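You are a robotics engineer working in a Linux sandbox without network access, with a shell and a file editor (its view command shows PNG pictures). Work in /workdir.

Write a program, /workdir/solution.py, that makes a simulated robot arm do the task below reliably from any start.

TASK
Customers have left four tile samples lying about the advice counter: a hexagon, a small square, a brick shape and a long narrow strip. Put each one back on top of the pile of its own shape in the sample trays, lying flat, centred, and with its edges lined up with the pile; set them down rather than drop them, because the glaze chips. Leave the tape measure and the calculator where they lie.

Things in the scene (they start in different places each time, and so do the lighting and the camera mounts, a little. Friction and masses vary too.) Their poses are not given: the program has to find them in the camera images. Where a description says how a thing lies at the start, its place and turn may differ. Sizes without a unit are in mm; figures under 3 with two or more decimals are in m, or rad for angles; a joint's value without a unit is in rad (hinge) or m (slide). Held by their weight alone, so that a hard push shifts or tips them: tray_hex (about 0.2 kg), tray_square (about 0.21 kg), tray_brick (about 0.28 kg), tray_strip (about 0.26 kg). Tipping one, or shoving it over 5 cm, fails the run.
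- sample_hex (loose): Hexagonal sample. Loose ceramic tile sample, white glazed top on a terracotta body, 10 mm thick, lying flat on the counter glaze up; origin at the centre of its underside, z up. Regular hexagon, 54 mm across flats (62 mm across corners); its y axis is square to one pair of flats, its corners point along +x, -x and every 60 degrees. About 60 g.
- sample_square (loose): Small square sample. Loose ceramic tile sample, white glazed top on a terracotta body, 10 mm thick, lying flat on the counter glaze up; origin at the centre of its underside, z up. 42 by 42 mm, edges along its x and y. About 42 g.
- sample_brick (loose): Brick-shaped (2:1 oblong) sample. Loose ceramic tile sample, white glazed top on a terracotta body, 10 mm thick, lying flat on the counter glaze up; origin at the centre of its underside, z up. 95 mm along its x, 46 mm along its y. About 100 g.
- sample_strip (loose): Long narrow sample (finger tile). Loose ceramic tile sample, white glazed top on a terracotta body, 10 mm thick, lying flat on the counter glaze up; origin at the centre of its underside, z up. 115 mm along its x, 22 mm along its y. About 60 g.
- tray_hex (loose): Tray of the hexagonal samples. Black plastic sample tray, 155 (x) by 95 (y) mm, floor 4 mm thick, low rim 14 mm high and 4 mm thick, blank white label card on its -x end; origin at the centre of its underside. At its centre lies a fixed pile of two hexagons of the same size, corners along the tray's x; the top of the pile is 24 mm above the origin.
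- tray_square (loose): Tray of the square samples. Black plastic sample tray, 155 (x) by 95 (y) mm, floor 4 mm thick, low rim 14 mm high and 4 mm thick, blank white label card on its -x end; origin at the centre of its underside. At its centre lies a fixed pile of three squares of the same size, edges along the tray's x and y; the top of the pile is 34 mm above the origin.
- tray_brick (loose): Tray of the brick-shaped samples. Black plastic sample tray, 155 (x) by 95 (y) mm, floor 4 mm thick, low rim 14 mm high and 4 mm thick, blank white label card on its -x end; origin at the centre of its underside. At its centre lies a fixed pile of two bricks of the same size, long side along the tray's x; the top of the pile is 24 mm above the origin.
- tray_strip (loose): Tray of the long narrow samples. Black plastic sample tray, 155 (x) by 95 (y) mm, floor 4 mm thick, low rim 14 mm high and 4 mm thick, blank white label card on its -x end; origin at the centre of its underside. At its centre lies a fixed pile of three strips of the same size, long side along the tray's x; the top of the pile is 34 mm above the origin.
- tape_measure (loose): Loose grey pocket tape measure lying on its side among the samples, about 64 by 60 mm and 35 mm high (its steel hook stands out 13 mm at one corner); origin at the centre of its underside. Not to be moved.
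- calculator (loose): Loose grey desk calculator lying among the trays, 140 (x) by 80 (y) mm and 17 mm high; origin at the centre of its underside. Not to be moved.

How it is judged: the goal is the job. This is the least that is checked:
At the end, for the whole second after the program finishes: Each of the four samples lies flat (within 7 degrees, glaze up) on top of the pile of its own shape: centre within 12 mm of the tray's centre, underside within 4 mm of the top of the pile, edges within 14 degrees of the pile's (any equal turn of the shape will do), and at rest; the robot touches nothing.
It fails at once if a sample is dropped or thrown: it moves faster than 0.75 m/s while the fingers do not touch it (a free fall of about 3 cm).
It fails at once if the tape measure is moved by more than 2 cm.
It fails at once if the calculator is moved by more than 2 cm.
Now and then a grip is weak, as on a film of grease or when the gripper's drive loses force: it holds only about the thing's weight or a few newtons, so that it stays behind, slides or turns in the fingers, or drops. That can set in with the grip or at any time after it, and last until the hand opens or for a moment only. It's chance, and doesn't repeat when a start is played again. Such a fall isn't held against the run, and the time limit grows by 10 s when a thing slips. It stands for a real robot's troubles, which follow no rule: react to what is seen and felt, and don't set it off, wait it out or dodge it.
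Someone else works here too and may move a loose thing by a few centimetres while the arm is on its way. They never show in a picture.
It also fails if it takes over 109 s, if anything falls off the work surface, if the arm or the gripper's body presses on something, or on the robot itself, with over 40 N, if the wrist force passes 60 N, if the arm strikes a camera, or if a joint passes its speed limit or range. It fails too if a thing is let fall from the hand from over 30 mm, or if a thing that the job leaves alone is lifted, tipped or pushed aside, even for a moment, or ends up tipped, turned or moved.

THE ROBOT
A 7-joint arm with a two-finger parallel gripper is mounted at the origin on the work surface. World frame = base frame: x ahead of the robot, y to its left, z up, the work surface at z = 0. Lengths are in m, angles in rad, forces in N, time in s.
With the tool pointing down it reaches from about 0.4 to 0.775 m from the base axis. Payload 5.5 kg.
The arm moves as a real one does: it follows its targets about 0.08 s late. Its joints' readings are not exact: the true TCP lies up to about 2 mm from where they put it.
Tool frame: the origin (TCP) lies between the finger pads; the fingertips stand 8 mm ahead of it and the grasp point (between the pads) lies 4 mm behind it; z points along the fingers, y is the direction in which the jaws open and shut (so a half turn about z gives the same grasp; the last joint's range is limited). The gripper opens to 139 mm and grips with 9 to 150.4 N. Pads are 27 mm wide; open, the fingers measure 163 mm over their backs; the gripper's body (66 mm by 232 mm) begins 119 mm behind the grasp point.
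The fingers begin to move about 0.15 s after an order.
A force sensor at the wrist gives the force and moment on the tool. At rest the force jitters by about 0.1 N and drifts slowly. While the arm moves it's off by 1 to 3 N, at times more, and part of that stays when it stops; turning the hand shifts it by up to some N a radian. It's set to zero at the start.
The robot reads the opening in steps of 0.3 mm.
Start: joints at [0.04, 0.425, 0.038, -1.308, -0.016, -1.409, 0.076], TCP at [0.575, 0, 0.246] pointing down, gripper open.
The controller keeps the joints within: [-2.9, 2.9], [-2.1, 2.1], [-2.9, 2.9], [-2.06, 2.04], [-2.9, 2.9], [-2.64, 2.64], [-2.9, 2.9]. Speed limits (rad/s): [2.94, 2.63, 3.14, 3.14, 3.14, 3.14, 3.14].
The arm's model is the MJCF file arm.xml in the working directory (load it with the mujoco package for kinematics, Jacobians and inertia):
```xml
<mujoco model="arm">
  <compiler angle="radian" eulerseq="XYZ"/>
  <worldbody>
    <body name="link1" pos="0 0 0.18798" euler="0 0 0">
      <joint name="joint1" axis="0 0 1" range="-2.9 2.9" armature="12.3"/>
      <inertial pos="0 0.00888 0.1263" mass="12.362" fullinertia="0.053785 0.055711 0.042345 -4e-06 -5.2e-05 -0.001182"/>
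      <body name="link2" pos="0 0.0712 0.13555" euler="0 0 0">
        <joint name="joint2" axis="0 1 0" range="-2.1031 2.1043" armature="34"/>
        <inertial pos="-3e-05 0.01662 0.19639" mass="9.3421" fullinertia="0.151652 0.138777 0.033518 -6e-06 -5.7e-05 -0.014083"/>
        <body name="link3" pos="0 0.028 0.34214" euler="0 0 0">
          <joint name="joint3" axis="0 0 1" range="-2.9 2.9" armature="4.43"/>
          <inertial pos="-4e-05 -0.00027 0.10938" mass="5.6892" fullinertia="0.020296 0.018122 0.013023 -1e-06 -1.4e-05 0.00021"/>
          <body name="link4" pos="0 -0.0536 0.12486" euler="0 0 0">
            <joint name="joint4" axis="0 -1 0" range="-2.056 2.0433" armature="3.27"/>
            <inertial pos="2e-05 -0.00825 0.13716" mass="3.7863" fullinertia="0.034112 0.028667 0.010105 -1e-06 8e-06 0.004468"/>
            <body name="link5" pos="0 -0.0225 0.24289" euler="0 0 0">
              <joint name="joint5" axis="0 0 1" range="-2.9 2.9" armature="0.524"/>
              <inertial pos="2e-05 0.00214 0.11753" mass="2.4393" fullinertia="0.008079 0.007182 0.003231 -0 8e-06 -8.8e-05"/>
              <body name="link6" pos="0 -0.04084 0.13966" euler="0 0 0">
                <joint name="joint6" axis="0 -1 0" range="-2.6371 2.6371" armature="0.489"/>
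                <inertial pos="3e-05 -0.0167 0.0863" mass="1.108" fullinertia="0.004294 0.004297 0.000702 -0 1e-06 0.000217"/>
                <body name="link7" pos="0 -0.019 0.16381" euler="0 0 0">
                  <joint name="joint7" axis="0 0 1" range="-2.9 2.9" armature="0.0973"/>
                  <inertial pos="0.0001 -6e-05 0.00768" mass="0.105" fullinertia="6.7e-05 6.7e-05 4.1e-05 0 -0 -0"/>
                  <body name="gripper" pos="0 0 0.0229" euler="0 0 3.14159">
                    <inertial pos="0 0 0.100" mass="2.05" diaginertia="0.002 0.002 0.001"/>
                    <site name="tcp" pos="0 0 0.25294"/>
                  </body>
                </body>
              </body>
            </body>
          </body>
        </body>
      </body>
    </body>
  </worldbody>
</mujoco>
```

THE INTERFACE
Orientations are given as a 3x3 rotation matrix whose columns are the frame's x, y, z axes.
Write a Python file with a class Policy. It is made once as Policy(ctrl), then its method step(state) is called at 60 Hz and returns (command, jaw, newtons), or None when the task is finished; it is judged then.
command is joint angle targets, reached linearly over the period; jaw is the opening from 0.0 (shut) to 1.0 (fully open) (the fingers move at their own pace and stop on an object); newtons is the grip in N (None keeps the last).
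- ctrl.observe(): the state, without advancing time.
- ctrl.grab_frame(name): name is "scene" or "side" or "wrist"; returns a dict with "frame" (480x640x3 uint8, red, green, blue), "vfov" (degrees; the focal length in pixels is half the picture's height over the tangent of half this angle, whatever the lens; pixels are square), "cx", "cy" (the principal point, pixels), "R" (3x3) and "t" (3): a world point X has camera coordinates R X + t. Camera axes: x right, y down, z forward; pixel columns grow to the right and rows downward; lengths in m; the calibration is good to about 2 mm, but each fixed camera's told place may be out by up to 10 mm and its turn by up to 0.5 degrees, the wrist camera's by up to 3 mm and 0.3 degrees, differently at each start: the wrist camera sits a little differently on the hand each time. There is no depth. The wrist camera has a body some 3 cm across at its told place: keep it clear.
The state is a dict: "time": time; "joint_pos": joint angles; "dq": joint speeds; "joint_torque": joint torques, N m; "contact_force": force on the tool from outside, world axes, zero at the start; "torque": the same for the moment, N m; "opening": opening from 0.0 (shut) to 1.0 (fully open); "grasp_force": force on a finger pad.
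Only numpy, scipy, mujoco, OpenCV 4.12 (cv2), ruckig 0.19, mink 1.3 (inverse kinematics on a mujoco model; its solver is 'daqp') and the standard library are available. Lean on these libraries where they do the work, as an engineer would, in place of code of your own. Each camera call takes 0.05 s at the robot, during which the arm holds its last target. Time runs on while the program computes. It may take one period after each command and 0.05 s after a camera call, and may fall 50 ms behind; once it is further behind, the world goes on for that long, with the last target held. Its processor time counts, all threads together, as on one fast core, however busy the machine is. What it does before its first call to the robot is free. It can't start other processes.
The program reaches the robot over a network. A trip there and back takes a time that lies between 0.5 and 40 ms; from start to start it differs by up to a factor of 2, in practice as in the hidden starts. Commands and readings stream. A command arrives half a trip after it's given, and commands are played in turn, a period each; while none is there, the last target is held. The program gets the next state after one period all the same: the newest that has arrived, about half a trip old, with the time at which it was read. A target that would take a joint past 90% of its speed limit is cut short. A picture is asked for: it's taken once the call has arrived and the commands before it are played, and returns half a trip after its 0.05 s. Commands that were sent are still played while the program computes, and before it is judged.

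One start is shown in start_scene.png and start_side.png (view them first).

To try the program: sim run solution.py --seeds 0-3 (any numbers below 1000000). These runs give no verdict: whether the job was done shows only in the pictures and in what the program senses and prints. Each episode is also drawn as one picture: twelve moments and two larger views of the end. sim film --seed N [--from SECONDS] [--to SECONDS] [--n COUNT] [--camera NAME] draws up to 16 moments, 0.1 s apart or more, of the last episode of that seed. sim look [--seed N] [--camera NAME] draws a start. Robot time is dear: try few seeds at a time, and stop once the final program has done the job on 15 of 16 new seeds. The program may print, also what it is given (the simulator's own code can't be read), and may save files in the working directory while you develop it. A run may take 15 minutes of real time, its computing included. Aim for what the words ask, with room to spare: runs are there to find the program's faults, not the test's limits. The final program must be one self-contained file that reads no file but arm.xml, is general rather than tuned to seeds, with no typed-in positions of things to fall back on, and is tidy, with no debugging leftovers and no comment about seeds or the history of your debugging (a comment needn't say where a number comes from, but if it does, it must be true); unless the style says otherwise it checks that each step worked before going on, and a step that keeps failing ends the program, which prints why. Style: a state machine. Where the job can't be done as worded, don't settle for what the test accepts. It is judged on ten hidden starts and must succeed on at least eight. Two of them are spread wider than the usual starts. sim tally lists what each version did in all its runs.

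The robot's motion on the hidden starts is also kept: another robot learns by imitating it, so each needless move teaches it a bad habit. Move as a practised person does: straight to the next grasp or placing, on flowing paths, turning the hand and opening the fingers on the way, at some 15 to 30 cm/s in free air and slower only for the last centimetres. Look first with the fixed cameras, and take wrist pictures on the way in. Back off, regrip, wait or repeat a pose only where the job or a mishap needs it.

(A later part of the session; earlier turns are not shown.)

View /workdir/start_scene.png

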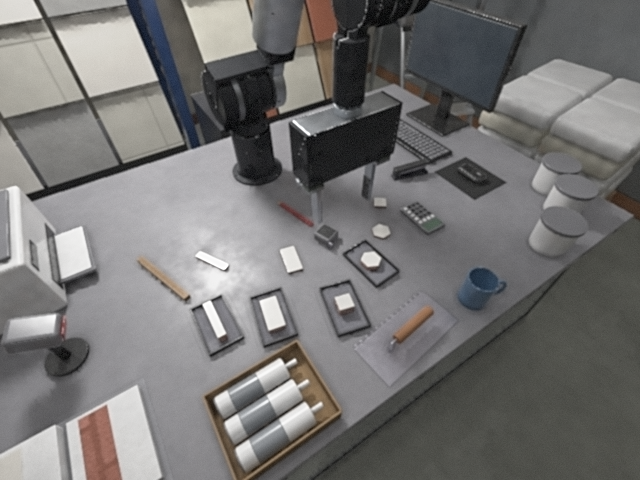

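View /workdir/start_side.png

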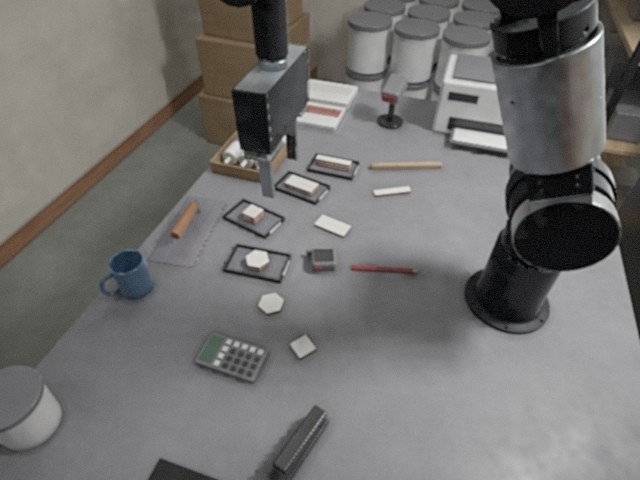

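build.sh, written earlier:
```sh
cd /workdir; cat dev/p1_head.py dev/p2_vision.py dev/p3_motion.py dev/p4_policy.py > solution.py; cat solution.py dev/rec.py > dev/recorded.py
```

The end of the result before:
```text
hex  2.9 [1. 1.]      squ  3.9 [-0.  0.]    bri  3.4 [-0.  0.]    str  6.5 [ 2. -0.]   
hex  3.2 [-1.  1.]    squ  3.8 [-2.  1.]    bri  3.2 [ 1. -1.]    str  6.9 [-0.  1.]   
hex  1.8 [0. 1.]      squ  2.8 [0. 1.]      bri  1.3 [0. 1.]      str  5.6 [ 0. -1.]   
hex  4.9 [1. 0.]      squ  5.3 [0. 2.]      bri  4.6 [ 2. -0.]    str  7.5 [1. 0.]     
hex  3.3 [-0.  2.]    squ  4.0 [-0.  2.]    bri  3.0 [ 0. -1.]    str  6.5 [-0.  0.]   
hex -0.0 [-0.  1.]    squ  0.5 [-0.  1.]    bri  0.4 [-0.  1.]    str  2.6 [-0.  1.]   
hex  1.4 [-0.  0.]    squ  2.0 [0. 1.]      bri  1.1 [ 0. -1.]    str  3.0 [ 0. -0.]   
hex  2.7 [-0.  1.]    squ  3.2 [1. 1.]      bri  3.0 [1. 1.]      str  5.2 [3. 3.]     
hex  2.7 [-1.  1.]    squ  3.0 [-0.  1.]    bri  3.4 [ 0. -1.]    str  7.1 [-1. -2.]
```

```bash
cd /workdir; python - <<'E'
import sys; sys.path.insert(0,'dev'); from ed import edit
edit('dev/p1_head.py',("0.085, 0.072, 0.13","0.085, 0.072, 0.15"),
 ("    @property\n    def length(self):",'''    def covers(self, points, margin=0.0):
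        """Which of some points, in the shape's frame, lie over it and at least margin from its edge."""
        sides = np.roll(self.outline, -1, axis=0) - self.outline
        normals = sides[:, ::-1] * [1, -1] / norm(sides, axis=1, keepdims=True)
        return (points[:, :2] @ normals.T < (self.outline * normals).sum(axis=1) - margin).all(axis=1)

    @property
    def length(self):'''))
edit('dev/p2_vision.py',
 ("# How far a fit may stray","BLOOM = 0.45  # pixels by which the light side of an edge spreads in a picture\n\n# How far a fit may stray"),
 ("LYING_ANYHOW =","LYING_LEVEL = np.array([0.02, 0.02, 0.02, 1e-5, 1e-5, 0.5])\nLYING_ANYHOW ="),
 ("0.5 * np.clip(between, -1, 1)","0.5 * np.clip(between, -1, 1) - BLOOM"),
 ("and the offset's derivative by a move of the pose (6) and by a shift of the picture (2).","and the offset's derivative by a move of the pose."),
 ("np.cross(edges.points, by_point), normal]","np.cross(edges.points, by_point)]"),
 (("    def fit(self, edges","    def glaze"),'''    def refine(self, edges, pose, freedom, reaches):
        """Robust Gauss-Newton fit of a thing's edges, one step for each of the narrowing reaches."""
        moved = np.zeros(6)
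        for reach in reaches:
            offset, clarity, visible, jacobian = self.match(edges, pose, reach)
            weighted = jacobian.T * edges.weights * clarity * visible / (1 + (2 * offset / reach) ** 2)
            step = np.linalg.solve(weighted @ jacobian + np.diag(freedom ** -2), weighted @ offset - moved / freedom ** 2)
            moved += step
            pose = pose @ mink.SE3.exp(step).as_matrix()
        return pose

    def fit(self, edges, guess, freedom=LYING_FLAT, reaches=(6, 4, 3, 2, 2)):
        return self.judge(edges, self.refine(edges, guess, freedom, reaches))

    def fit_rim(self, tray, reaches):
        return self.judge(self.rim(tray), self.refine(self.rim(tray), tray, LYING_FLAT, reaches), 2.5)

'''),
 (("def refine(views","def search("),""),
 ("refine({view: 0}, PILE_EDGES[shape] + view.rim(start)","view.refine(PILE_EDGES[shape] + view.rim(start)"),
 ('''def track_sample(view, shape, guess):
    """A sample that lies flat near its last known pose in a wrist picture, or None."""''','''def track_sample(view, shape, guess):
    """A sample near its last known pose in a wrist picture, or None."""'''),
 ('''    edges = SAMPLE_EDGES[shape]
    fit = view.fit(edges, guess, reaches=(16, 10, 6, 3, 2))
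''','''    if guess[2, 3] > TRAY_FLOOR / 2:
        # Off the counter its own pile may be right beside it, so a wider search could mistake the two.
        fit = view.fit(SHADED_EDGES[shape], guess, reaches=(6, 4, 3, 2))
        return fit if fit.quality > 0.6 else None
    edges = SAMPLE_EDGES[shape]
    fit = view.fit(edges, guess, reaches=(16, 10, 6, 3, 2))
'''),
 (("def find_fallen","def clutter_around"),'''def find_fallen(wrist, fixed, shape, guess, support):
    """The fit of a sample that has come to rest anyhow near guess, or None.

    support(points) gives the height of the counter or of the tray below each point.
    """
    edges = SAMPLE_EDGES[shape]
    underside = np.mgrid[-0.06:0.06:0.002, -0.03:0.03:0.002, 0:1].reshape(3, -1).T
    underside = underside[shape.covers(underside, 0.002)]
    found = []
    for z in (0.0, 0.022):
        for start in search_near(wrist, [edges], pose_at(*guess[:2, 3], z), 0.11, shape.period / 2):
            rough = wrist.fit(edges, start, LYING_ANYHOW, (12, 8, 5, 3, 2))
            if rough.quality < 0.45 or rough.seen < 0.5:
                continue
            level = pose_at(*rough.pose[:3, 3], yaw_of(rough.pose))
            poses = [wrist.refine(edges, level, LYING_LEVEL, (6, 4, 3, 2))]
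            for lean in ((0.35, 0), (-0.35, 0), (0, 0.35), (0, -0.35)):
                leaned = wrist.refine(edges, level @ leaning(*lean), LYING_FLAT + [0, 0, 0.02, 0.05, 0.05, 0], (8, 4))
                poses.append(wrist.refine(edges, leaned, LYING_ANYHOW, (4, 3, 2, 2)))
            for pose in poses:
                fit, points = wrist.judge(edges, pose, 0.8), transform(pose, underside)
                below = support(points)
                air = (points[:, 2] - below).min()
                # Only away from the trays can it rest on something unknown. The bare pile comes out as sunk in.
                if fit.quality < 0.55 or air < -0.005 or air > (0.005 if below.mean() > 0.002 else CLUTTER_HEIGHT):
                    continue
                if air < 0.005:
                    ray = pose[:3, 3] - wrist.position
                    fit.pose = pose_at(*(-air * ray / ray[2])) @ pose
                from_aside = np.mean([max(0.5, view.fit(edges, fit.pose, reaches=(2, 2)).quality) for view in fixed])
                simplicity = 0.06 * (pose is poses[0]) + 0.1 * (air < 0.005)
                found.append((fit.quality + 0.5 * from_aside + 0.2 * fit.seen + simplicity, fit))
    return max(found, key=lambda candidate: candidate[0], default=(0, None))[1]


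def looks_disturbed(fixed, shape, tray):
    """Whether the fixed pictures show a tray without its sample squarely on the pile."""
    seated, bare, tray_in_sight = [], [], False
    for view in fixed:
        rim = view.fit_rim(tray, (4, 3, 2, 2))
        top = view.fit(SAMPLE_EDGES[shape], tray @ pose_at(z=shape.pile_top), reaches=(4, 3, 2, 2))
        tray_in_sight |= rim.quality > 0.7 and top.seen > 0.9
        if top.quality > 0.7 and top.seen > 0.5 and abs(wrap(yaw_of(top.pose) - yaw_of(tray))) < 0.14:
            centre = pose_at(*(tray[:2, 3] + rim.pose[:2, 3]) / 2)
            seated.append(gap(top.pose, centre))
            bare.append(gap(view.slide(top.pose, shape.pile_top + THICKNESS, shape.pile_top), centre))
    return min(seated) > 0.006 or norm(bare) < norm(seated) if seated else tray_in_sight


'''))
edit('dev/p4_policy.py',
 ("    penalty: float  # in seconds, for what makes it less safe\n","    penalty: float  # in seconds, for what makes it less safe\n    creep: float  # the last part of the way down, which has to be felt\n"),
 (("    @property\n    def awkward","    def is_seated"),'''    @property
    def awkward(self):
        """Whether the sample lies anywhere but flat on the counter, so that its height is not well known."""
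        return self.sample[2, 3] > TRAY_FLOOR / 2

'''),
 ("    def grips(self, obstacles):",'''    def tray_height(self, points):
        """The height of the tray below each of some points, or 0."""
        local = transform(inv(self.tray), points)
        inside = (TRAY_SIZE / 2 - np.abs(local[:, :2])).min(axis=1)
        return np.select([self.shape.covers(local), inside > RIM_WIDTH, inside > 0],
                         [self.shape.pile_top + THICKNESS * self.done, TRAY_FLOOR, RIM_HEIGHT])

    def grips(self, obstacles):'''),
 (("            squeeze = max(","        return sorted(grips"),'''            room = finger_room(hand, shape.width, clearance, obstacles)
            squeeze = 0.010 - room.min(initial=0.010)
            penalty = 1e5 * squeeze ** 2 + 150 * abs(shift) + 1000 * (JAW_CLEARANCE - clearance)
            heights = obstacles[room < 0.005, 2] - hand[2, 3] + 0.005
            creep = heights.max(initial=0.012 if self.awkward else 0.0)
            grips.append(Grip(inv(self.sample) @ hand, shape.width + 2 * clearance, penalty, min(creep, 0.038)))
'''),
 (("def finger_room","def move_cost"),'''def finger_room(hand, width, clearance, obstacles):
    """The distance from each obstacle point to what the fingers sweep as they close on a sample."""
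    x, y, z = transform(inv(hand), obstacles).T
    sweep = clearance + FINGER_THICKNESS
    room = np.maximum(np.abs(x) - FINGER_WIDTH / 2, np.abs(np.abs(y) - (width + sweep) / 2) - sweep / 2)
    return np.where(z > -0.001, room, np.inf)


'''),
 (("        crowded = (self.neighbour_moved","        if moved > MOVED or crowded"),'''        crowded = self.neighbour_moved(view) and (
            finger_room(self.gripping, job.shape.width, JAW_CLEARANCE, obstacles_for(job, self.jobs)) < 0.005).any()
'''),
 ('''        if job.awkward:
            arm.go_to_height(self.gripping[2, 3] + 0.012,''','''        if self.chosen.creep:
            arm.go_to_height(self.gripping[2, 3] + self.chosen.creep,'''),
 ("if self.job.awkward and self.arm.height.time_left <= 0:","if self.chosen.creep and self.arm.height.time_left <= 0:"),
 ("if not self.job.awkward and self.arm.height.time_left < 0.08:","if not self.chosen.creep and self.arm.height.time_left < 0.08:"),
 ("self.gripping[2, 3] - 0.001, FEEL_SPEED)","self.gripping[2, 3], FEEL_SPEED)"),
 ("self.gripping[2, 3] + 0.005:","self.gripping[2, 3] + 0.003:"),
 ("# creep the last millimetres to a sample that lies awkwardly","# creep the last part of the way where the fingers may touch something"),
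 ("            stayed_flat = not job.awkward and job.sample[2, 3] < THICKNESS\n            return self.retry(\"stayed behind\", self.take_up_again if stayed_flat else self.start_search)",
  "            return self.retry(\"stayed behind\", self.start_search if job.awkward else self.take_up_again)"),
 (("        goal = job.tray @ self.seat\n","        self.say(f\"the {job.shape.name} is on its pile"),'''        view, goal = self.wrist_view(hide_fingers=False), job.tray @ self.seat
        job.sample = view.hand @ self.held
        fit = view.fit(SHADED_EDGES[job.shape], job.sample, reaches=(8, 5, 3, 2))
        view.hide_fingers(self.opening, 0.004)
        view.hide(job.sample, prism(job.shape.outline, -job.shape.pile_top, THICKNESS))
        rim = view.fit_rim(job.tray, (10, 6, 3, 2))
        self.say(f"DBG release {fit.quality:.2f} {(inv(goal) @ fit.pose)[:3, 3] * 1e3} rim {rim.quality:.2f} {gap(rim.pose, fit.pose) * 1e3:.1f}")
        if not (fit.quality > 0.5 and job.is_seated(fit.pose, self.slack + 0.003)
                and rim.quality > 0.35 and gap(rim.pose, fit.pose) < 0.007):
            return self.retry("may not lie right on its pile", self.start_search)
'''),
 (" degrees off DBG {fit.quality:.2f}"," degrees off"),
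 (("    def is_seated","    def tray_points"),'''    def is_seated(self, sample, height_error=0.002):
        on_tray = inv(self.tray) @ sample
        return (norm(on_tray[:2, 3]) < 0.004 and abs(on_tray[2, 3] - self.shape.pile_top) < height_error
                and abs(wrap(yaw_of(on_tray), self.shape.period)) < 0.09 and norm(lean_of(on_tray)) < 0.05)

'''),
 (("    def recover(self)","    def withdraw"),'''    def recover(self):
        job, arm = self.job, self.arm
        if self.looks == 0 and arm.z > CARRY_HEIGHT - 0.015:
            self.looks, self.jaw = 1, JAW_SPAN
            arm.travel_to(pose_at(*job.sample[:2, 3], 0, yaw_of(arm.hand)) @ pose_at(-0.035))
        if self.looks == 0 or arm.height.time_left > 0 or arm.travel.time_left > 0:
            return None
        wrist, fixed = self.wrist_view(), self.fixed_views()
        near = [other for other in self.jobs if other.tray is not None and gap(other.tray, job.sample) < 0.25]
        for other in near:
            rim = wrist.fit_rim(other.tray, (12, 8, 5, 3, 2))
            if rim.quality > 0.6 and rim.seen > 0.6 and gap(rim.pose, other.tray) > 0.002:
                other.tray = rim.pose

        def support(points):
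            return np.max([np.zeros(len(points))] + [other.tray_height(points) for other in near], axis=0)

        fit = find_fallen(wrist, fixed, job.shape, job.sample, support)
        self.say(f"DBG fallen {fit and (round(float(fit.quality), 2), round(float(fit.seen), 2), np.degrees(lean_of(fit.pose)), (inv(job.tray) @ fit.pose)[:3, 3] * 1e3)}")
        if fit is None or fit.seen < 0.7:
            group = None if fit else identify(fixed).get((job.shape, False))
            behind = pose_at(*job.sample[:2, 3], 0, yaw_of(arm.hand)) @ pose_at(-0.05)
            job.sample = fit.pose if fit else mean_pose(group) if group else behind
            return self.retry("is not in full sight of the wrist camera", self.start_search)
        if job.is_seated(fit.pose):
            self.say(f"the {job.shape.name} lies right on its pile")
            job.done = True
            return self.next_job()
        if not norm(lean_of(fit.pose)) > 0.01 and fit.pose[2, 3] < TRAY_FLOOR / 2:
            fit.pose[2, 3] = 0.0
        self.note_sample(job, fit.pose, fixed)
        return self.take_up_again()

'''),
 ('''        if not norm(lean_of(fit.pose)) > 0.01 and fit.pose[2, 3] < TRAY_FLOOR / 2:
            fit.pose[2, 3] = 0.0
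''',''),
 ("return 0.005 if self.job.awkward","return 0.004 if self.job.awkward"))
edit('dev/rec.py',("            if out is None:\n                n = f'data/run_{_tm.time_ns()}.pkl'; print(n);","            if out is None or (s.prev == 'RECOVER' and s.state.name != 'RECOVER'):\n                n = s.path; print(n);"),
 ("        s.log = {","        s.path = f'data/run_{_tm.time_ns()}.pkl'\n        s.log = {"),
 ("out = None\n","out = None; s.prev = s.state.name\n"))
E
sh dev/build.sh; python dev/t6.py
cat > dev/t7.py <<'E'
import sys,pickle,glob,numpy as np,cv2,io,contextlib
sys.path.insert(0,'.'); from solution import *
# replay recorded runs through the current policy's perception: start pictures are bare piles, end pictures seated ones
for f in sorted(glob.glob('data/run_*'))[1:11]:
    L=pickle.load(open(f,'rb')); st=L['steps']; F=L['frames']
    class C:
        q=[]
        def grab_frame(s,n): return s.q.pop(0)[2]
    c=C(); c.q=F[:3]; P=Policy(c); P.step(st[0][0])
    c.q=F[:2]; start=P.fixed_views()
    P.hand=P.arm.hand_at(st[-1][0]['joint_pos']); P.opening=st[-1][0]['opening']*.139; c.q=F[-2:]; end=P.fixed_views()
    print('bare',[int(looks_disturbed(start,j.shape,j.tray)) for j in P.jobs],'seated',[int(looks_disturbed(end,j.shape,j.tray)) for j in P.jobs],[round(g.creep,3) for j,g in P.queue+[(0,P.chosen)]])
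E
python dev/t7.py
```

```text
hex -0.1 [1. 1.]      squ -0.0 [-0.  0.]    bri -0.2 [-0.  0.]    str -1.0 [1. 0.]     
hex  0.7 [-1.  0.]    squ  0.2 [-2.  1.]    bri -0.3 [ 1. -1.]    str -1.7 [-1. -1.]   
hex -0.8 [0. 1.]      squ -1.4 [-1.  1.]    bri -2.4 [0. 1.]      str -1.8 [-1. -1.]   
hex  1.8 [1. 0.]      squ  1.4 [-0.  1.]    bri  0.4 [ 2. -0.]    str -0.8 [ 1. -0.]   
hex  0.2 [-0.  2.]    squ  0.2 [-0.  1.]    bri -0.5 [ 0. -1.]    str -0.8 [-0. -2.]   
hex -3.0 [-0.  1.]    squ -3.5 [-0.  1.]    bri -3.4 [0. 2.]      str -4.9 [-1. -1.]   
hex -1.6 [0. 1.]      squ -2.2 [0. 1.]      bri -2.7 [ 1. -0.]    str -5.3 [-1.  1.]   
hex  0.2 [-0.  1.]    squ -1.0 [1. 1.]      bri -0.5 [0. 0.]      str -2.1 [3. 2.]     
hex  0.3 [-1.  1.]    squ -1.0 [-0.  0.]    bri -0.0 [-1. -0.]    str -0.6 [-1. -1.]   
bare [1, 1, 1, 1] seated [0, 0, 0, 0] [np.float64(0.0), np.float64(0.0), np.float64(0.0), np.float64(0.0)]
bare [1, 1, 1, 1] seated [0, 0, 0, 0] [np.float64(0.0), np.float64(0.0), np.float64(0.0), np.float64(0.0)]
bare [1, 1, 1, 1] seated [0, 0, 0, 0] [np.float64(0.0), np.float64(0.0), np.float64(0.0), np.float64(0.0)]
bare [1, 1, 1, 1] seated [0, 0, 0, 0] [np.float64(0.0), np.float64(0.0), np.float64(0.0), np.float64(0.0)]
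bare [1, 1, 1, 1] seated [0, 0, 0, 0] [np.float64(0.0), np.float64(0.0), np.float64(0.0), np.float64(0.0)]
bare [1, 1, 1, 1] seated [0, 0, 0, 0] [np.float64(0.0), np.float64(0.0), np.float64(0.0), np.float64(0.0)]
bare [1, 1, 1, 1] seated [0, 0, 0, 0] [np.float64(0.0), np.float64(0.0), np.float64(0.0), np.float64(0.0)]
bare [1, 1, 1, 1] seated [0, 0, 0, 0] [np.float64(0.0), np.float64(0.0), np.float64(0.0), np.float64(0.0)]
bare [1, 1, 1, 1] seated [0, 0, 0, 0] [np.float64(0.0), np.float64(0.0), np.float64(0.0), np.float64(0.0)]
bare [1, 1, 1, 1] seated [0, 0, 0, 1] [np.float64(0.0), np.float64(0.0), np.float64(0.0), np.float64(0.0)]
```

```bash
cd /workdir; python - <<'E'
import sys; sys.path.insert(0,'dev'); from ed import edit
edit('dev/p2_vision.py',("BLOOM = 0.45","BLOOM = 0.35"))
edit('dev/p4_policy.py',
 ("    tries: int = 0\n","    height_error: float = 0.0  # of the wrist camera, measured on this sample as it lay on the counter\n    tries: int = 0\n"),
 ("        moved, job.sample = gap(","        if job.tries == 0 and fit.seen > 0.6:\n            job.height_error = view.refine(SAMPLE_EDGES[job.shape], fit.pose, LYING_LEVEL, (3, 2))[2, 3]\n        moved, job.sample = gap("),
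 ("        near = [other for","        wrist.position[2] -= job.height_error\n        near = [other for"))
edit('dev/mislay.py',("(-0.048, 0.0, -0.022, 0.2)","(-0.048, 0.0, -0.024, 0.0)"))
E
cat >> dev/build.sh <<'E'
for k in 0 1 2; do (cat dev/recorded.py; sed "s/__K__/$k/" dev/mislay.py) > dev/mislay$k.py; done
E
sh dev/build.sh; (sim run dev/mislay0.py --seeds 10; sim run dev/mislay1.py --seeds 12;  sim run dev/mislay2.py --seeds 13) | sed 's/np.float64//g; s/array//g' | grep -v "data/run"; ls data | tail -3
```

```text
seed 10: ran (35.71 s, 0.82 s of it while the program computed)
  peaks (forces smoothed over 0.04 s; joint_speed as a share of its limit): {'wrist_N': 16.49, 'joint_speed': 0.57}
  printed:
      1.8 s  DBG sample (([-1.3, -1.2]), (-1.0), 0.99, 1.0)
      6.9 s  DBG touch -3.0 0.0
      7.1 s  DBG release 0.83 [-47.    1.3 -27. ] rim 0.82 45.7
      7.1 s  the square may not lie right on its pile
      8.2 s  DBG fallen (0.96, 1.0, ([-0.,  0.]), ([-50.8,   3.8,   4. ]))
      9.1 s  DBG sample (([ 0.3, -0.4]), (0.2), 0.99, 1.0)
     11.7 s  DBG held (([ 0.3,  1.5, -3. ]), ([0., 0.])) tray (([-2.6, -0.4]), (-0.2), 1.0, 0.29)
     12.9 s  DBG touch -0.3 8.4
     13.1 s  DBG release 0.76 [ 0.1  0.2 -0.4] rim 0.78 0.8
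     13.1 s  the square is on its pile, 0.3 mm and 0.4 degrees off
     14.3 s  DBG sample (([-0.3, -0.2]), (1.0), 0.99, 1.0)
     18.2 s  DBG touch -0.5 7.1
     18.4 s  DBG release 0.85 [-37.3   2.4  -0.7] rim 0.78 36.5
     18.4 s  the hexagon may not lie right on its pile
     19.4 s  DBG fallen (0.99, 1.0, ([ -7.9, -26.6]), ([43.7, -4.4, 16.8]))
     20.6 s  DBG sample (([ 0.2, -0.8]), (0.2), 0.98, 0.5)
     22.2 s  the hexagon has something in the fingers' way
     23.6 s  DBG fallen (0.99, 1.0, ([ -8. , -26.6]), ([44. , -4.2, 16.5]))
     24.7 s  DBG sample (([ 0.5, -0.8]), (-0.1), 0.98, 0.5)
     26.3 s  the hexagon has something in the fingers' way
     27.6 s  DBG fallen (0.99, 1.0, ([ -7.9, -26.7]), ([44. , -4.2, 16.5]))
     28.8 s  DBG sample (([ 0.4, -0.7]), (0.1), 0.98, 0.5)
     30.3 s  the hexagon has something in the fingers' way
     31.7 s  DBG fallen (0.99, 1.0, ([ -7.9, -26.7]), ([44.2, -4.2, 16.5]))
     32.8 s  DBG sample (([ 0.4, -0.6]), (0.2), 0.98, 0.5)
     34.4 s  giving up: the hexagon has something in the fingers' way, after 5 tries
seed 10 drawn, picture: /workdir/pics/film_25_10.png
1 run
seed 12: ran (58.74 s, 1.8 s of it while the program computed)
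  peaks (forces smoothed over 0.04 s; joint_speed as a share of its limit): {'wrist_N': 34.15, 'joint_speed': 0.55}
  printed:
      1.7 s  DBG sample (([-0.3, -0.7]), (-0.8), 0.98, 0.82)
      6.4 s  DBG touch -0.5 11.6
      6.6 s  DBG release 0.82 [-55.8   0.2  -0.6] rim 0.66 54.0
      6.6 s  the brick may not lie right on its pile
      7.7 s  DBG fallen (0.97, 1.0, ([  3.5, -17.6]), ([-59. ,   0.7,  20.3]))
      8.6 s  DBG sample (([-0.3, -0.3]), (-0.2), 0.96, 0.68)
     11.3 s  DBG held (([ 0.2, -0. , -3. ]), ([ 0., -0.])) tray (([-1.7, -3. ]), (-0.5), 0.98, 0.23)
     12.4 s  DBG touch -0.4 3.2
     12.6 s  DBG release 0.88 [-0.   0.2 -0.6] rim 0.79 0.3
     12.6 s  the brick is on its pile, 0.2 mm and 0.1 degrees off
     13.9 s  DBG sample (([-2.2, -1.5]), (0.2), 0.97, 1.0)
     19.4 s  DBG touch -0.3 12.1
     19.6 s  DBG release 0.94 [ 7.  -7.8 -0.4] rim 0.88 9.2
     19.6 s  the square may not lie right on its pile
     20.6 s  DBG fallen (0.92, 1.0, ([0., 0.]), ([ 6.8,  5.5, 34. ]))
     21.4 s  DBG sample (([ 0.2, -0.8]), (-0.1), 0.95, 1.0)
     23.9 s  DBG held (([ 0.9, -0.1, -3. ]), ([ 0., -0.])) tray (([ 0.1, -1.7]), (-0.0), 1.0, 0.11)
     24.5 s  DBG touch 4.9 5.3
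     24.7 s  DBG release 0.96 [ 0.4 -0.3  4.7] rim 0.86 0.4
     24.7 s  the square is on its pile, 0.5 mm and 0.0 degrees off
     26.3 s  DBG sample (([ 2.8, -1.2]), (-0.4), 0.97, 1.0)
     31.1 s  DBG touch -0.2 7.2
     31.3 s  DBG release 0.77 [33.  17.9 -0.4] rim 0.94 38.8
     31.3 s  the hexagon may not lie right on its pile
     32.3 s  DBG fallen (0.98, 1.0, ([-15.7,  -4.8]), ([ 0. , 60.3, 10.4]))
     33.3 s  DBG sample (([-0.6, -0. ]), (-0.1), 0.97, 1.0)
     36.9 s  DBG held (([-0., -0., -3.]), ([0., 0.])) tray (([-0.3, -1.1]), (-0.8), 1.0, 0.0)
     38.1 s  DBG touch -0.9 3.0
     38.3 s  DBG release 0.91 [ 0.1  0.3 -1.2] rim 0.80 0.9
     38.3 s  the hexagon is on its pile, 0.3 mm and 0.1 degrees off
     39.7 s  DBG sample (([ 0.1, -0.6]), (-0.6), 0.99, 0.86)
     44.4 s  DBG touch 1.7 3.7
     44.6 s  DBG release 0.58 [ -0.8 -48.1 -14.5] rim 0.75 46.4
     44.6 s  the strip may not lie right on its pile
     45.6 s  DBG fallen (0.99, 1.0, ([-0., -0.]), ([ 10. , -70.1,  -0. ]))
     46.7 s  DBG sample (([-0.1, -0.1]), (-0.1), 0.88, 1.0)
     47.7 s  the strip has something in the fingers' way
     48.8 s  DBG fallen (0.96, 1.0, ([ 0., -0.]), ([ 10.1, -70. ,  -0. ]))
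     49.9 s  DBG sample (([-0.2, -0.2]), (-0.1), 0.91, 1.0)
     50.9 s  the strip has something in the fingers' way
     51.9 s  DBG fallen (0.98, 1.0, ([ 0., -0.]), ([ 10.1, -70. ,  -0. ]))
     53.1 s  DBG sample (([-0.2, -0.2]), (-0.0), 0.9, 1.0)
     54.1 s  the strip has something in the fingers' way
     55.2 s  DBG fallen (0.97, 1.0, ([ 0., -0.]), ([ 10.2, -70. ,  -0. ]))
     56.4 s  DBG sample (([-0.3, -0.2]), (-0.1), 0.89, 1.0)
     57.4 s  giving up: the strip has something in the fingers' way, after 5 tries
seed 12 drawn, picture: /workdir/pics/film_26_12.png
1 run
seed 13: ran (18.27 s, 0.93 s of it while the program computed)
  peaks (forces smoothed over 0.04 s; joint_speed as a share of its limit): {'wrist_N': 44.05, 'joint_speed': 0.28}
  printed:
      1.7 s  DBG sample (([-1.6,  0.1]), (-1.0), 0.99, 0.81)
      5.6 s  DBG release 0.89 [  1.6 -31.1  -2.5] rim 0.60 30.4
      5.6 s  the strip may not lie right on its pile
      6.6 s  DBG fallen (0.98, 1.0, ([ 0., -0.]), ([-1.1, 25.9,  4. ]))
      7.7 s  DBG sample (([-0.4,  0.5]), (-0.1), 0.99, 0.71)
      8.6 s  the strip has something in the fingers' way
      9.5 s  DBG fallen (0.99, 1.0, ([ 0., -0.]), ([-0.9, 25.9,  4. ]))
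     10.5 s  DBG sample (([-0.3,  0.4]), (0.0), 0.98, 0.79)
     11.4 s  the strip has something in the fingers' way
     12.3 s  DBG fallen (0.98, 1.0, ([ 0., -0.]), ([-1. , 25.9,  4. ]))
     13.3 s  DBG sample (([-0.4,  0.4]), (-0.0), 0.98, 0.81)
     14.2 s  the strip has something in the fingers' way
     15.2 s  DBG fallen (0.98, 1.0, ([ 0., -0.]), ([-0.9, 25.9,  4. ]))
     16.1 s  DBG sample (([-0.4,  0.4]), (-0.0), 0.98, 0.81)
     17.0 s  giving up: the strip has something in the fingers' way, after 5 tries
seed 13 drawn, picture: /workdir/pics/film_27_13.png
1 run
start_1799219251271176029.pkl
start_1799219251678813008.pkl
start_1799219251961317120.pkl
```

```bash
cd /workdir; python - <<'E'
import sys; sys.path.insert(0,'dev'); from ed import edit
edit('dev/p1_head.py',("0.014, 0.008","0.012, 0.008"),("import dataclass, replace","import dataclass, field, replace"))
edit('dev/p2_vision.py',("field, scores = np.dstack(slopes), []","stack, scores = np.dstack(slopes), []"),("matchTemplate(field,","matchTemplate(stack,"))
edit('dev/p3_motion.py',("speed=TRAVEL_SPEED):","speed=TRAVEL_SPEED, duration=0.0):"),("35, 20, 20])","35, 20, 20], duration=duration)"))
edit('dev/p4_policy.py',
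 (("@dataclass(eq=False)\nclass Grip","def move_cost"),'''@dataclass(eq=False)
class Grip:
    pose: np.ndarray  # of the hand in the sample's frame
    width: float  # of the sample between the fingers
    clearance: float
    penalty: float  # in seconds, for all that makes it less safe
    creep: float = 0.0  # the last part of the way down, which has to be felt

    @property
    def opening(self):
        return self.width + 2 * self.clearance

    def room(self, sample, obstacles):
        """The distance from each obstacle point to what the fingers sweep as they close."""
        x, y, z = transform(inv(sample @ self.pose), obstacles).T
        sweep = self.clearance + FINGER_THICKNESS
        room = np.maximum(np.abs(x) - FINGER_WIDTH / 2, np.abs(np.abs(y) - (self.width + sweep) / 2) - sweep / 2)
        return np.where(z > -0.001, room, np.inf)


@dataclass(eq=False)
class Job:
    """What is known about one sample and its tray."""
    shape: Shape
    sample: np.ndarray = None
    tray: np.ndarray = None
    clutter: np.ndarray = None
    height_error: float = 0.0  # of the wrist camera, measured on this sample as it lay on the counter
    blocked: list = field(default_factory=list)  # hand poses that the fingers could not reach
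    tries: int = 0
    done: bool = False

    @property
    def awkward(self):
        """Whether the sample lies anywhere but flat on the counter, so that its height is not well known."""
        return self.sample[2, 3] > TRAY_FLOOR / 2

    def is_seated(self, sample, height_error=0.002):
        on_tray = inv(self.tray) @ sample
        return (norm(on_tray[:2, 3]) < 0.004 and abs(on_tray[2, 3] - self.shape.pile_top) < height_error
                and abs(wrap(yaw_of(on_tray), self.shape.period)) < 0.09 and norm(lean_of(on_tray)) < 0.05)

    def tray_height(self, points):
        """The height of the tray below each of some points, or 0."""
        local = transform(inv(self.tray), points)
        inside = (TRAY_SIZE / 2 - np.abs(local[:, :2])).min(axis=1)
        return np.select([self.shape.covers(local), inside > RIM_WIDTH, inside > 0],
                         [self.shape.pile_top + THICKNESS * self.done, TRAY_FLOOR, RIM_HEIGHT])

    def possible_grips(self):
        """Across the middle is best. The other ways are for a sample with little room around it."""
        shape = self.shape
        spans = [(turn, shape.width, 0.0) for turn in shape.turns]
        if shape.symmetry == 2:
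            spans += [(turn @ pose_at(shift), shape.width, 150 * abs(shift))
                      for turn in shape.turns for shift in (-0.024, -0.012, 0.012, 0.024)]
            spans += [(turn @ pose_at(yaw=np.pi / 2), shape.length, 3.0) for turn in shape.turns]
        for span, width, penalty in spans:
            if not self.awkward:
                yield Grip(span @ pose_at(z=TIP_HEIGHT), width, JAW_CLEARANCE, penalty)
                continue
            roll = np.arcsin((self.sample @ span)[2, 1])
            level_jaws = leaning(-roll, 0) @ pose_at(z=-abs(np.sin(roll)) * width / 2)
            for (jaws, extra), higher, closer in itertools.product(
                    ((np.eye(4), 0.0), (level_jaws, 0.1 + 15 * abs(roll))), (0, 0.0025), (0, 0.003)):
                yield Grip(span @ jaws @ pose_at(z=TIP_HEIGHT + higher), width, JAW_CLEARANCE - closer,
                           penalty + extra + 800 * (higher + closer))

    def grips(self, obstacles):
        """The best few grips among the obstacles."""
        grips = []
        for grip in self.possible_grips():
            hand = self.sample @ grip.pose
            tried = any(gap(hand, old) < 0.004 and abs(hand[:3, 1] @ old[:3, 1]) > 0.995 for old in self.blocked)
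            if tried or abs(twist_of(hand)) > MAX_TWIST or norm(lean_of(hand)) > MAX_LEAN:
                continue
            room = grip.room(self.sample, obstacles)
            grip.penalty += 1e5 * (0.010 - room.min(initial=0.010)) ** 2 + 0.1 * (room < 0).sum()
            close = transform(inv(hand), obstacles[room < 0.005])[:, 2]
            grip.creep = min((close + 0.007).max(initial=0.012 if self.awkward else 0.0), 0.04)
            grips.append(grip)
        return sorted(grips, key=lambda grip: grip.penalty)[:6]

    def seat(self, grip):
        """The sample's pose on the pile, in the tray's frame, that needs the least turning of the hand."""
        seats = [pose_at(z=self.shape.pile_top) @ turn for turn in self.shape.turns]
        return min(seats, key=lambda seat: carry_cost(self.sample @ grip.pose, self.tray @ seat @ grip.pose))


def support_height(jobs, points):
    """The height of the counter or of a tray below each of some points."""
    trays = [job.tray_height(points) for job in jobs if job.tray is not None]
    return np.max([np.zeros(len(points))] + trays, axis=0)


'''),
 (("def obstacles_for","def plan"),'''def obstacles_for(job, jobs):
    """Points near a job's sample that the fingers must stay clear of."""
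    ground = np.mgrid[-0.09:0.09:0.002, -0.09:0.09:0.002, 0:1].reshape(3, -1).T + job.sample[:3, 3]
    ground[:, 2] = support_height(jobs, ground)
    samples = [transform(other.sample, SAMPLE_EDGES[other.shape].points) for other in jobs
               if other is not job and other.sample is not None and not other.done]
    clutter = job.clutter
    for tray in (other.tray for other in jobs if other.tray is not None):
        clutter = clutter[(np.abs(transform(inv(tray), clutter)[:, :2]) > TRAY_SIZE / 2 + 0.008).any(axis=1)]
    return np.concatenate([ground if job.awkward else ground[ground[:, 2] > 0], clutter] + samples)


'''),
 ("self.opening < self.job.shape.width - 0.005","self.opening < self.chosen.width - 0.005"),
 ("self.jaw = self.job.shape.width + 2 * JAW_CLEARANCE","self.jaw = self.chosen.width + 2 * JAW_CLEARANCE"),
 ("misfit = self.opening - job.shape.width","misfit = self.opening - self.chosen.width"),
 ("self.opening < job.shape.width + 0.006","self.opening < self.chosen.width + 0.006"),
 ('''        return self.take_up(*plan(self.arm.hand, [self.job], self.jobs)[0])
''','''        way = plan(self.arm.hand, [self.job], self.jobs)
        return self.take_up(*way[0]) if way else self.give_up(f"there is no way to grip the {self.job.shape.name}")
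'''),
 (("        crowded = self.neighbour_moved","    def grip(self)"),'''        crowded = self.neighbour_moved(view) and (self.chosen.room(job.sample, obstacles_for(job, self.jobs)) < 0.005).any()
        if moved > MOVED or crowded:
            self.say(f"the {job.shape.name} " + ("has a new neighbour" if crowded else f"has moved by {1000 * moved:.0f} mm"))
            for _, self.chosen in plan(arm.hand, [job], self.jobs):
                self.jaw = self.chosen.opening
            arm.travel_to(self.gripping)
            arm.go_to_height(job.sample[2, 3] + CLUTTER_HEIGHT + 0.013, duration=arm.travel.time_left - 0.1)
            return None
        if self.chosen.creep:
            above = self.gripping @ pose_at(z=self.chosen.creep)
            arm.travel_to(above)
            arm.go_to_height(above[2, 3], 0.11, 0.4, -FEEL_SPEED, arm.travel.time_left)
        else:
            arm.travel_to(self.gripping)
            arm.go_to_height(self.gripping[2, 3], 0.12, 0.35, duration=arm.travel.time_left + 0.2)
        return State.DESCEND

    def descend(self):
        arm = self.arm
        if self.bump > 12:
            return self.fingers_blocked()
        if self.chosen.creep and arm.height.time_left <= 0:
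            self.baseline = np.median(self.forces)
            arm.go_to_height(self.gripping[2, 3], FEEL_SPEED)
            arm.travel_to(self.gripping, duration=arm.height.time_left)
            return State.FEEL
        if not self.chosen.creep and arm.height.time_left < 0.08:
            self.jaw = 0.0
            return State.GRIP
        return None

    def feel(self):
        if self.forces[-1] - self.baseline > 4:
            if self.hand[2, 3] > self.gripping[2, 3] + 0.003:
                return self.fingers_blocked()
            self.arm.stop_at_height(self.hand[2, 3] + 0.001)
        if self.arm.height.time_left <= 0:
            self.jaw = 0.0
            return State.GRIP
        return None

'''),
 ("    def neighbour_moved",'''    def fingers_blocked(self):
        self.arm.stop_at_height(self.hand[2, 3] + 0.001)
        self.job.blocked.append(self.gripping)
        return self.retry("has something in the fingers' way", self.start_search)

    def neighbour_moved'''),
 (("            # Named after the turn","            self.looks = 0\n            self.arm.go_to_height(max(CARRY"),'''            # Of the sample's equal turns, take the one nearest to the hand's. The jaws have set it level.
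            turn = min(job.shape.turns, key=lambda turn: abs(yaw_of(inv(turn) @ self.chosen.pose)))
            held = inv(self.chosen.pose) @ turn
            self.held, self.seat = pose_at(*held[:3, 3], yaw_of(held)), job.seat(self.chosen) @ turn
'''),
 (("        near = [other for","        self.say(f\"DBG fallen"),'''        for other in (other for other in self.jobs if other.tray is not None):
            rim = wrist.fit_rim(other.tray, (12, 8, 5, 3, 2))
            if rim.quality > 0.6 and rim.seen > 0.6 and gap(rim.pose, other.tray) > 0.002:
                other.tray = rim.pose
        fit = find_fallen(wrist, fixed, job.shape, job.sample, functools.partial(support_height, self.jobs))
'''),
 ("        self.job, self.chosen, self.looks = job, grip, 0\n","        self.job, self.chosen, self.looks = job, grip, 0\n        self.say(f\"DBG grip {job.shape.name} w {grip.width:.3f} c {grip.clearance:.3f} pen {grip.penalty:.1f} creep {grip.creep:.3f} {grip.pose[:3, 3] * 1e3} lean {np.degrees(lean_of(self.gripping))}\")\n"))
edit('dev/p1_head.py',("2.3, 0.55","2.3, 0.65"))
edit('dev/mislay.py',("'strip': (0.0, 0.028, -0.022, 0.0)","'strip': (-0.07, 0.0, -0.004, 0.2)"))
E
sh dev/build.sh; (sim run dev/mislay0.py --seeds 10; sim run dev/mislay1.py --seeds 12;  sim run dev/mislay2.py --seeds 13) | sed 's/np.float64//g; s/array//g' | grep -v "data/run\|DBG sample\|DBG held"
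```

```text
seed 10: ran (37.24 s, 0.89 s of it while the program computed)
  peaks (forces smoothed over 0.04 s; joint_speed as a share of its limit): {'wrist_N': 19.28, 'joint_speed': 0.9}
  printed:
      0.0 s  DBG grip square w 0.042 c 0.008 pen 0.0 creep 0.000 [0. 0. 3.] lean [0. 0.]
      6.9 s  DBG touch -3.0 -0.1
      7.1 s  DBG release 0.85 [-47.    1.2 -27. ] rim 0.82 45.7
      7.1 s  the square may not lie right on its pile
      8.2 s  DBG fallen (0.93, 1.0, ([-0.,  0.]), ([-50.9,   3.7,   4. ]))
      8.2 s  DBG grip square w 0.042 c 0.005 pen 9.1 creep 0.014 [0. 0. 3.] lean [-0.  0.]
     13.2 s  DBG touch -0.3 11.4
     13.4 s  DBG release 0.75 [ 0.2  0.3 -0.4] rim 0.78 0.9
     13.4 s  the square is on its pile, 0.3 mm and 0.6 degrees off
     13.4 s  DBG grip hexagon w 0.054 c 0.008 pen 0.0 creep 0.000 [0. 0. 3.] lean [0. 0.]
     18.5 s  DBG touch -0.5 8.0
     18.7 s  DBG release 0.87 [-37.3   2.4  -0.7] rim 0.77 36.5
     18.7 s  the hexagon may not lie right on its pile
     19.8 s  DBG fallen (0.99, 1.0, ([ -7.9, -26.5]), ([43.7, -4.5, 16.9]))
     19.8 s  DBG grip hexagon w 0.054 c 0.005 pen 17.5 creep 0.014 [ 0.   0.2 -0.7] lean [  5.5 -23.1]
     22.3 s  the hexagon has something in the fingers' way
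     23.6 s  DBG fallen (0.98, 1.0, ([ -8.1, -26.5]), ([43.5, -4. , 16.8]))
     23.6 s  DBG grip hexagon w 0.054 c 0.005 pen 20.7 creep 0.017 [0.  0.  5.5] lean [ -8.1 -26.5]
     26.1 s  the hexagon has something in the fingers' way
     27.4 s  DBG fallen (0.99, 1.0, ([ -8.1, -26.4]), ([43.1, -4. , 16.9]))
     27.4 s  DBG grip hexagon w 0.054 c 0.008 pen 30.8 creep 0.016 [0.  0.  5.5] lean [ -8.1 -26.4]
     31.4 s  the hexagon is not squarely between the fingers
     33.1 s  DBG fallen (0.98, 1.0, ([ -8.1, -25.9]), ([41.3, -0.9, 18.4]))
     33.1 s  DBG grip hexagon w 0.054 c 0.005 pen 14.6 creep 0.019 [0. 0. 3.] lean [ -8.1 -25.9]
     35.9 s  giving up: the hexagon has something in the fingers' way, after 5 tries
seed 10 drawn, picture: /workdir/pics/film_28_10.png
1 run
seed 12: ran (57.33 s, 1.0 s of it while the program computed)
  peaks (forces smoothed over 0.04 s; joint_speed as a share of its limit): {'wrist_N': 16.01, 'joint_speed': 0.55}
  printed:
      0.0 s  DBG grip brick w 0.046 c 0.008 pen 0.0 creep 0.000 [0. 0. 3.] lean [0. 0.]
      6.4 s  DBG touch -0.5 11.6
      6.6 s  DBG release 0.82 [-55.7   0.3  -0.6] rim 0.66 53.9
      6.6 s  the brick may not lie right on its pile
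      7.7 s  DBG fallen (0.97, 1.0, ([  3.3, -17.8]), ([-58.7,   0.7,  20.4]))
      7.7 s  DBG grip brick w 0.046 c 0.008 pen 0.0 creep 0.012 [0. 0. 3.] lean [  3.3 -17.8]
     12.6 s  DBG touch -0.6 3.4
     12.8 s  DBG release 0.87 [-0.1  0.3 -0.9] rim 0.78 0.4
     12.8 s  the brick is on its pile, 0.3 mm and 0.1 degrees off
     12.8 s  DBG grip square w 0.042 c 0.008 pen 0.0 creep 0.000 [0. 0. 3.] lean [0. 0.]
     19.9 s  DBG touch -2.4 9.4
     20.1 s  DBG release 0.88 [ 5.4 -5.8 -2.5] rim 0.85 9.4
     20.1 s  the square may not lie right on its pile
     21.1 s  DBG fallen (0.91, 1.0, ([-0., -0.]), ([ 7.2,  5.5, 34. ]))
     21.1 s  DBG grip square w 0.042 c 0.008 pen 0.0 creep 0.012 [0. 0. 3.] lean [-0. -0.]
     25.6 s  DBG touch -0.3 12.3
     25.8 s  DBG release 0.97 [-0.1  0.2 -0.4] rim 0.88 0.4
     25.8 s  the square is on its pile, 0.2 mm and 0.0 degrees off
     25.8 s  DBG grip hexagon w 0.054 c 0.008 pen 0.0 creep 0.000 [0. 0. 3.] lean [0. 0.]
     32.2 s  DBG touch -0.2 6.3
     32.4 s  DBG release 0.77 [32.9 17.9 -0.4] rim 0.95 38.8
     32.4 s  the hexagon may not lie right on its pile
     33.5 s  DBG fallen (0.99, 1.0, ([-15.7,  -4.7]), ([ 0. , 60.4, 10.4]))
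     33.5 s  DBG grip hexagon w 0.054 c 0.008 pen 2.7 creep 0.039 [0. 0. 3.] lean [-15.7  -4.7]
     40.0 s  DBG touch 2.2 3.8
     40.2 s  DBG release 0.99 [ 0.8 -0.1  1.9] rim 0.80 0.9
     40.2 s  the hexagon is on its pile, 0.8 mm and 0.2 degrees off
     40.2 s  DBG grip strip w 0.022 c 0.008 pen 0.0 creep 0.000 [0. 0. 3.] lean [0. 0.]
     46.3 s  DBG release 0.71 [  0.1 -48.9 -12.3] rim 0.82 47.2
     46.3 s  the strip may not lie right on its pile
     47.4 s  DBG fallen (0.99, 1.0, ([-0., -0.]), ([ 10.2, -70.1,  -0. ]))
     47.4 s  DBG grip strip w 0.115 c 0.008 pen 9.6 creep 0.039 [0. 0. 3.] lean [-0. -0.]
     54.9 s  DBG touch -0.3 4.2
     55.0 s  DBG release 0.75 [-0.2  0.1 -0.4] rim 0.76 2.6
     55.0 s  the strip is on its pile, 0.3 mm and 0.1 degrees off
     55.8 s  all four samples are on their piles
seed 12 drawn, picture: /workdir/pics/film_29_12.png
1 run
seed 13: stopped at 19.93 s: the arm or the gripper's body pressed on something with over 40 N (19.93 s, 0.87 s of it while the program computed)
  peaks (forces smoothed over 0.04 s; joint_speed as a share of its limit): {'wrist_N': 56.38, 'joint_speed': 0.95}
  printed:
      0.0 s  DBG grip strip w 0.022 c 0.008 pen 0.0 creep 0.000 [0. 0. 3.] lean [0. 0.]
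      5.7 s  DBG touch 2.8 11.5
      5.9 s  DBG release 0.65 [72.  -0.8 -1.5] rim 0.77 70.5
      5.9 s  the strip may not lie right on its pile
      6.9 s  DBG fallen (0.98, 1.0, ([ 3.3, 17.6]), ([-104. ,   -3.2,   19.1]))
      6.9 s  DBG grip strip w 0.115 c 0.005 pen 14.7 creep 0.012 [0.  0.  5.5] lean [ 3.3 17.6]
      8.6 s  the strip has something in the fingers' way
      9.4 s  DBG fallen (0.96, 1.0, ([ 0.6, 19.5]), ([-105.8,   -3.8,   18.2]))
      9.4 s  DBG grip strip w 0.022 c 0.008 pen 0.0 creep 0.012 [0. 0. 3.] lean [ 0.6 19.5]
     11.1 s  the strip has something in the fingers' way
     11.9 s  DBG fallen (0.95, 1.0, ([ 2.6, 17.5]), ([-103.6,   -0.8,   19.2]))
     11.9 s  DBG grip strip w 0.022 c 0.008 pen 1.8 creep 0.012 [-12.   0.   3.] lean [ 2.6 17.5]
     13.2 s  the strip has something in the fingers' way
     14.0 s  DBG fallen (0.95, 1.0, ([ 4.1, 17.6]), ([-104.2,   -1.2,   19.2]))
     14.0 s  DBG grip strip w 0.022 c 0.008 pen 3.6 creep 0.012 [-24.   0.   3.] lean [ 4.1 17.6]
     18.8 s  DBG touch 0.5 10.1
     19.0 s  DBG release 0.93 [ 0.5 -1.2  0.5] rim 0.66 1.5
     19.0 s  the strip is on its pile, 1.2 mm and 0.4 degrees off
     19.0 s  DBG grip square w 0.042 c 0.008 pen 0.1 creep 0.000 [0. 0. 3.] lean [0. 0.]
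seed 13 drawn, picture: /workdir/pics/film_30_13.png
1 run
```

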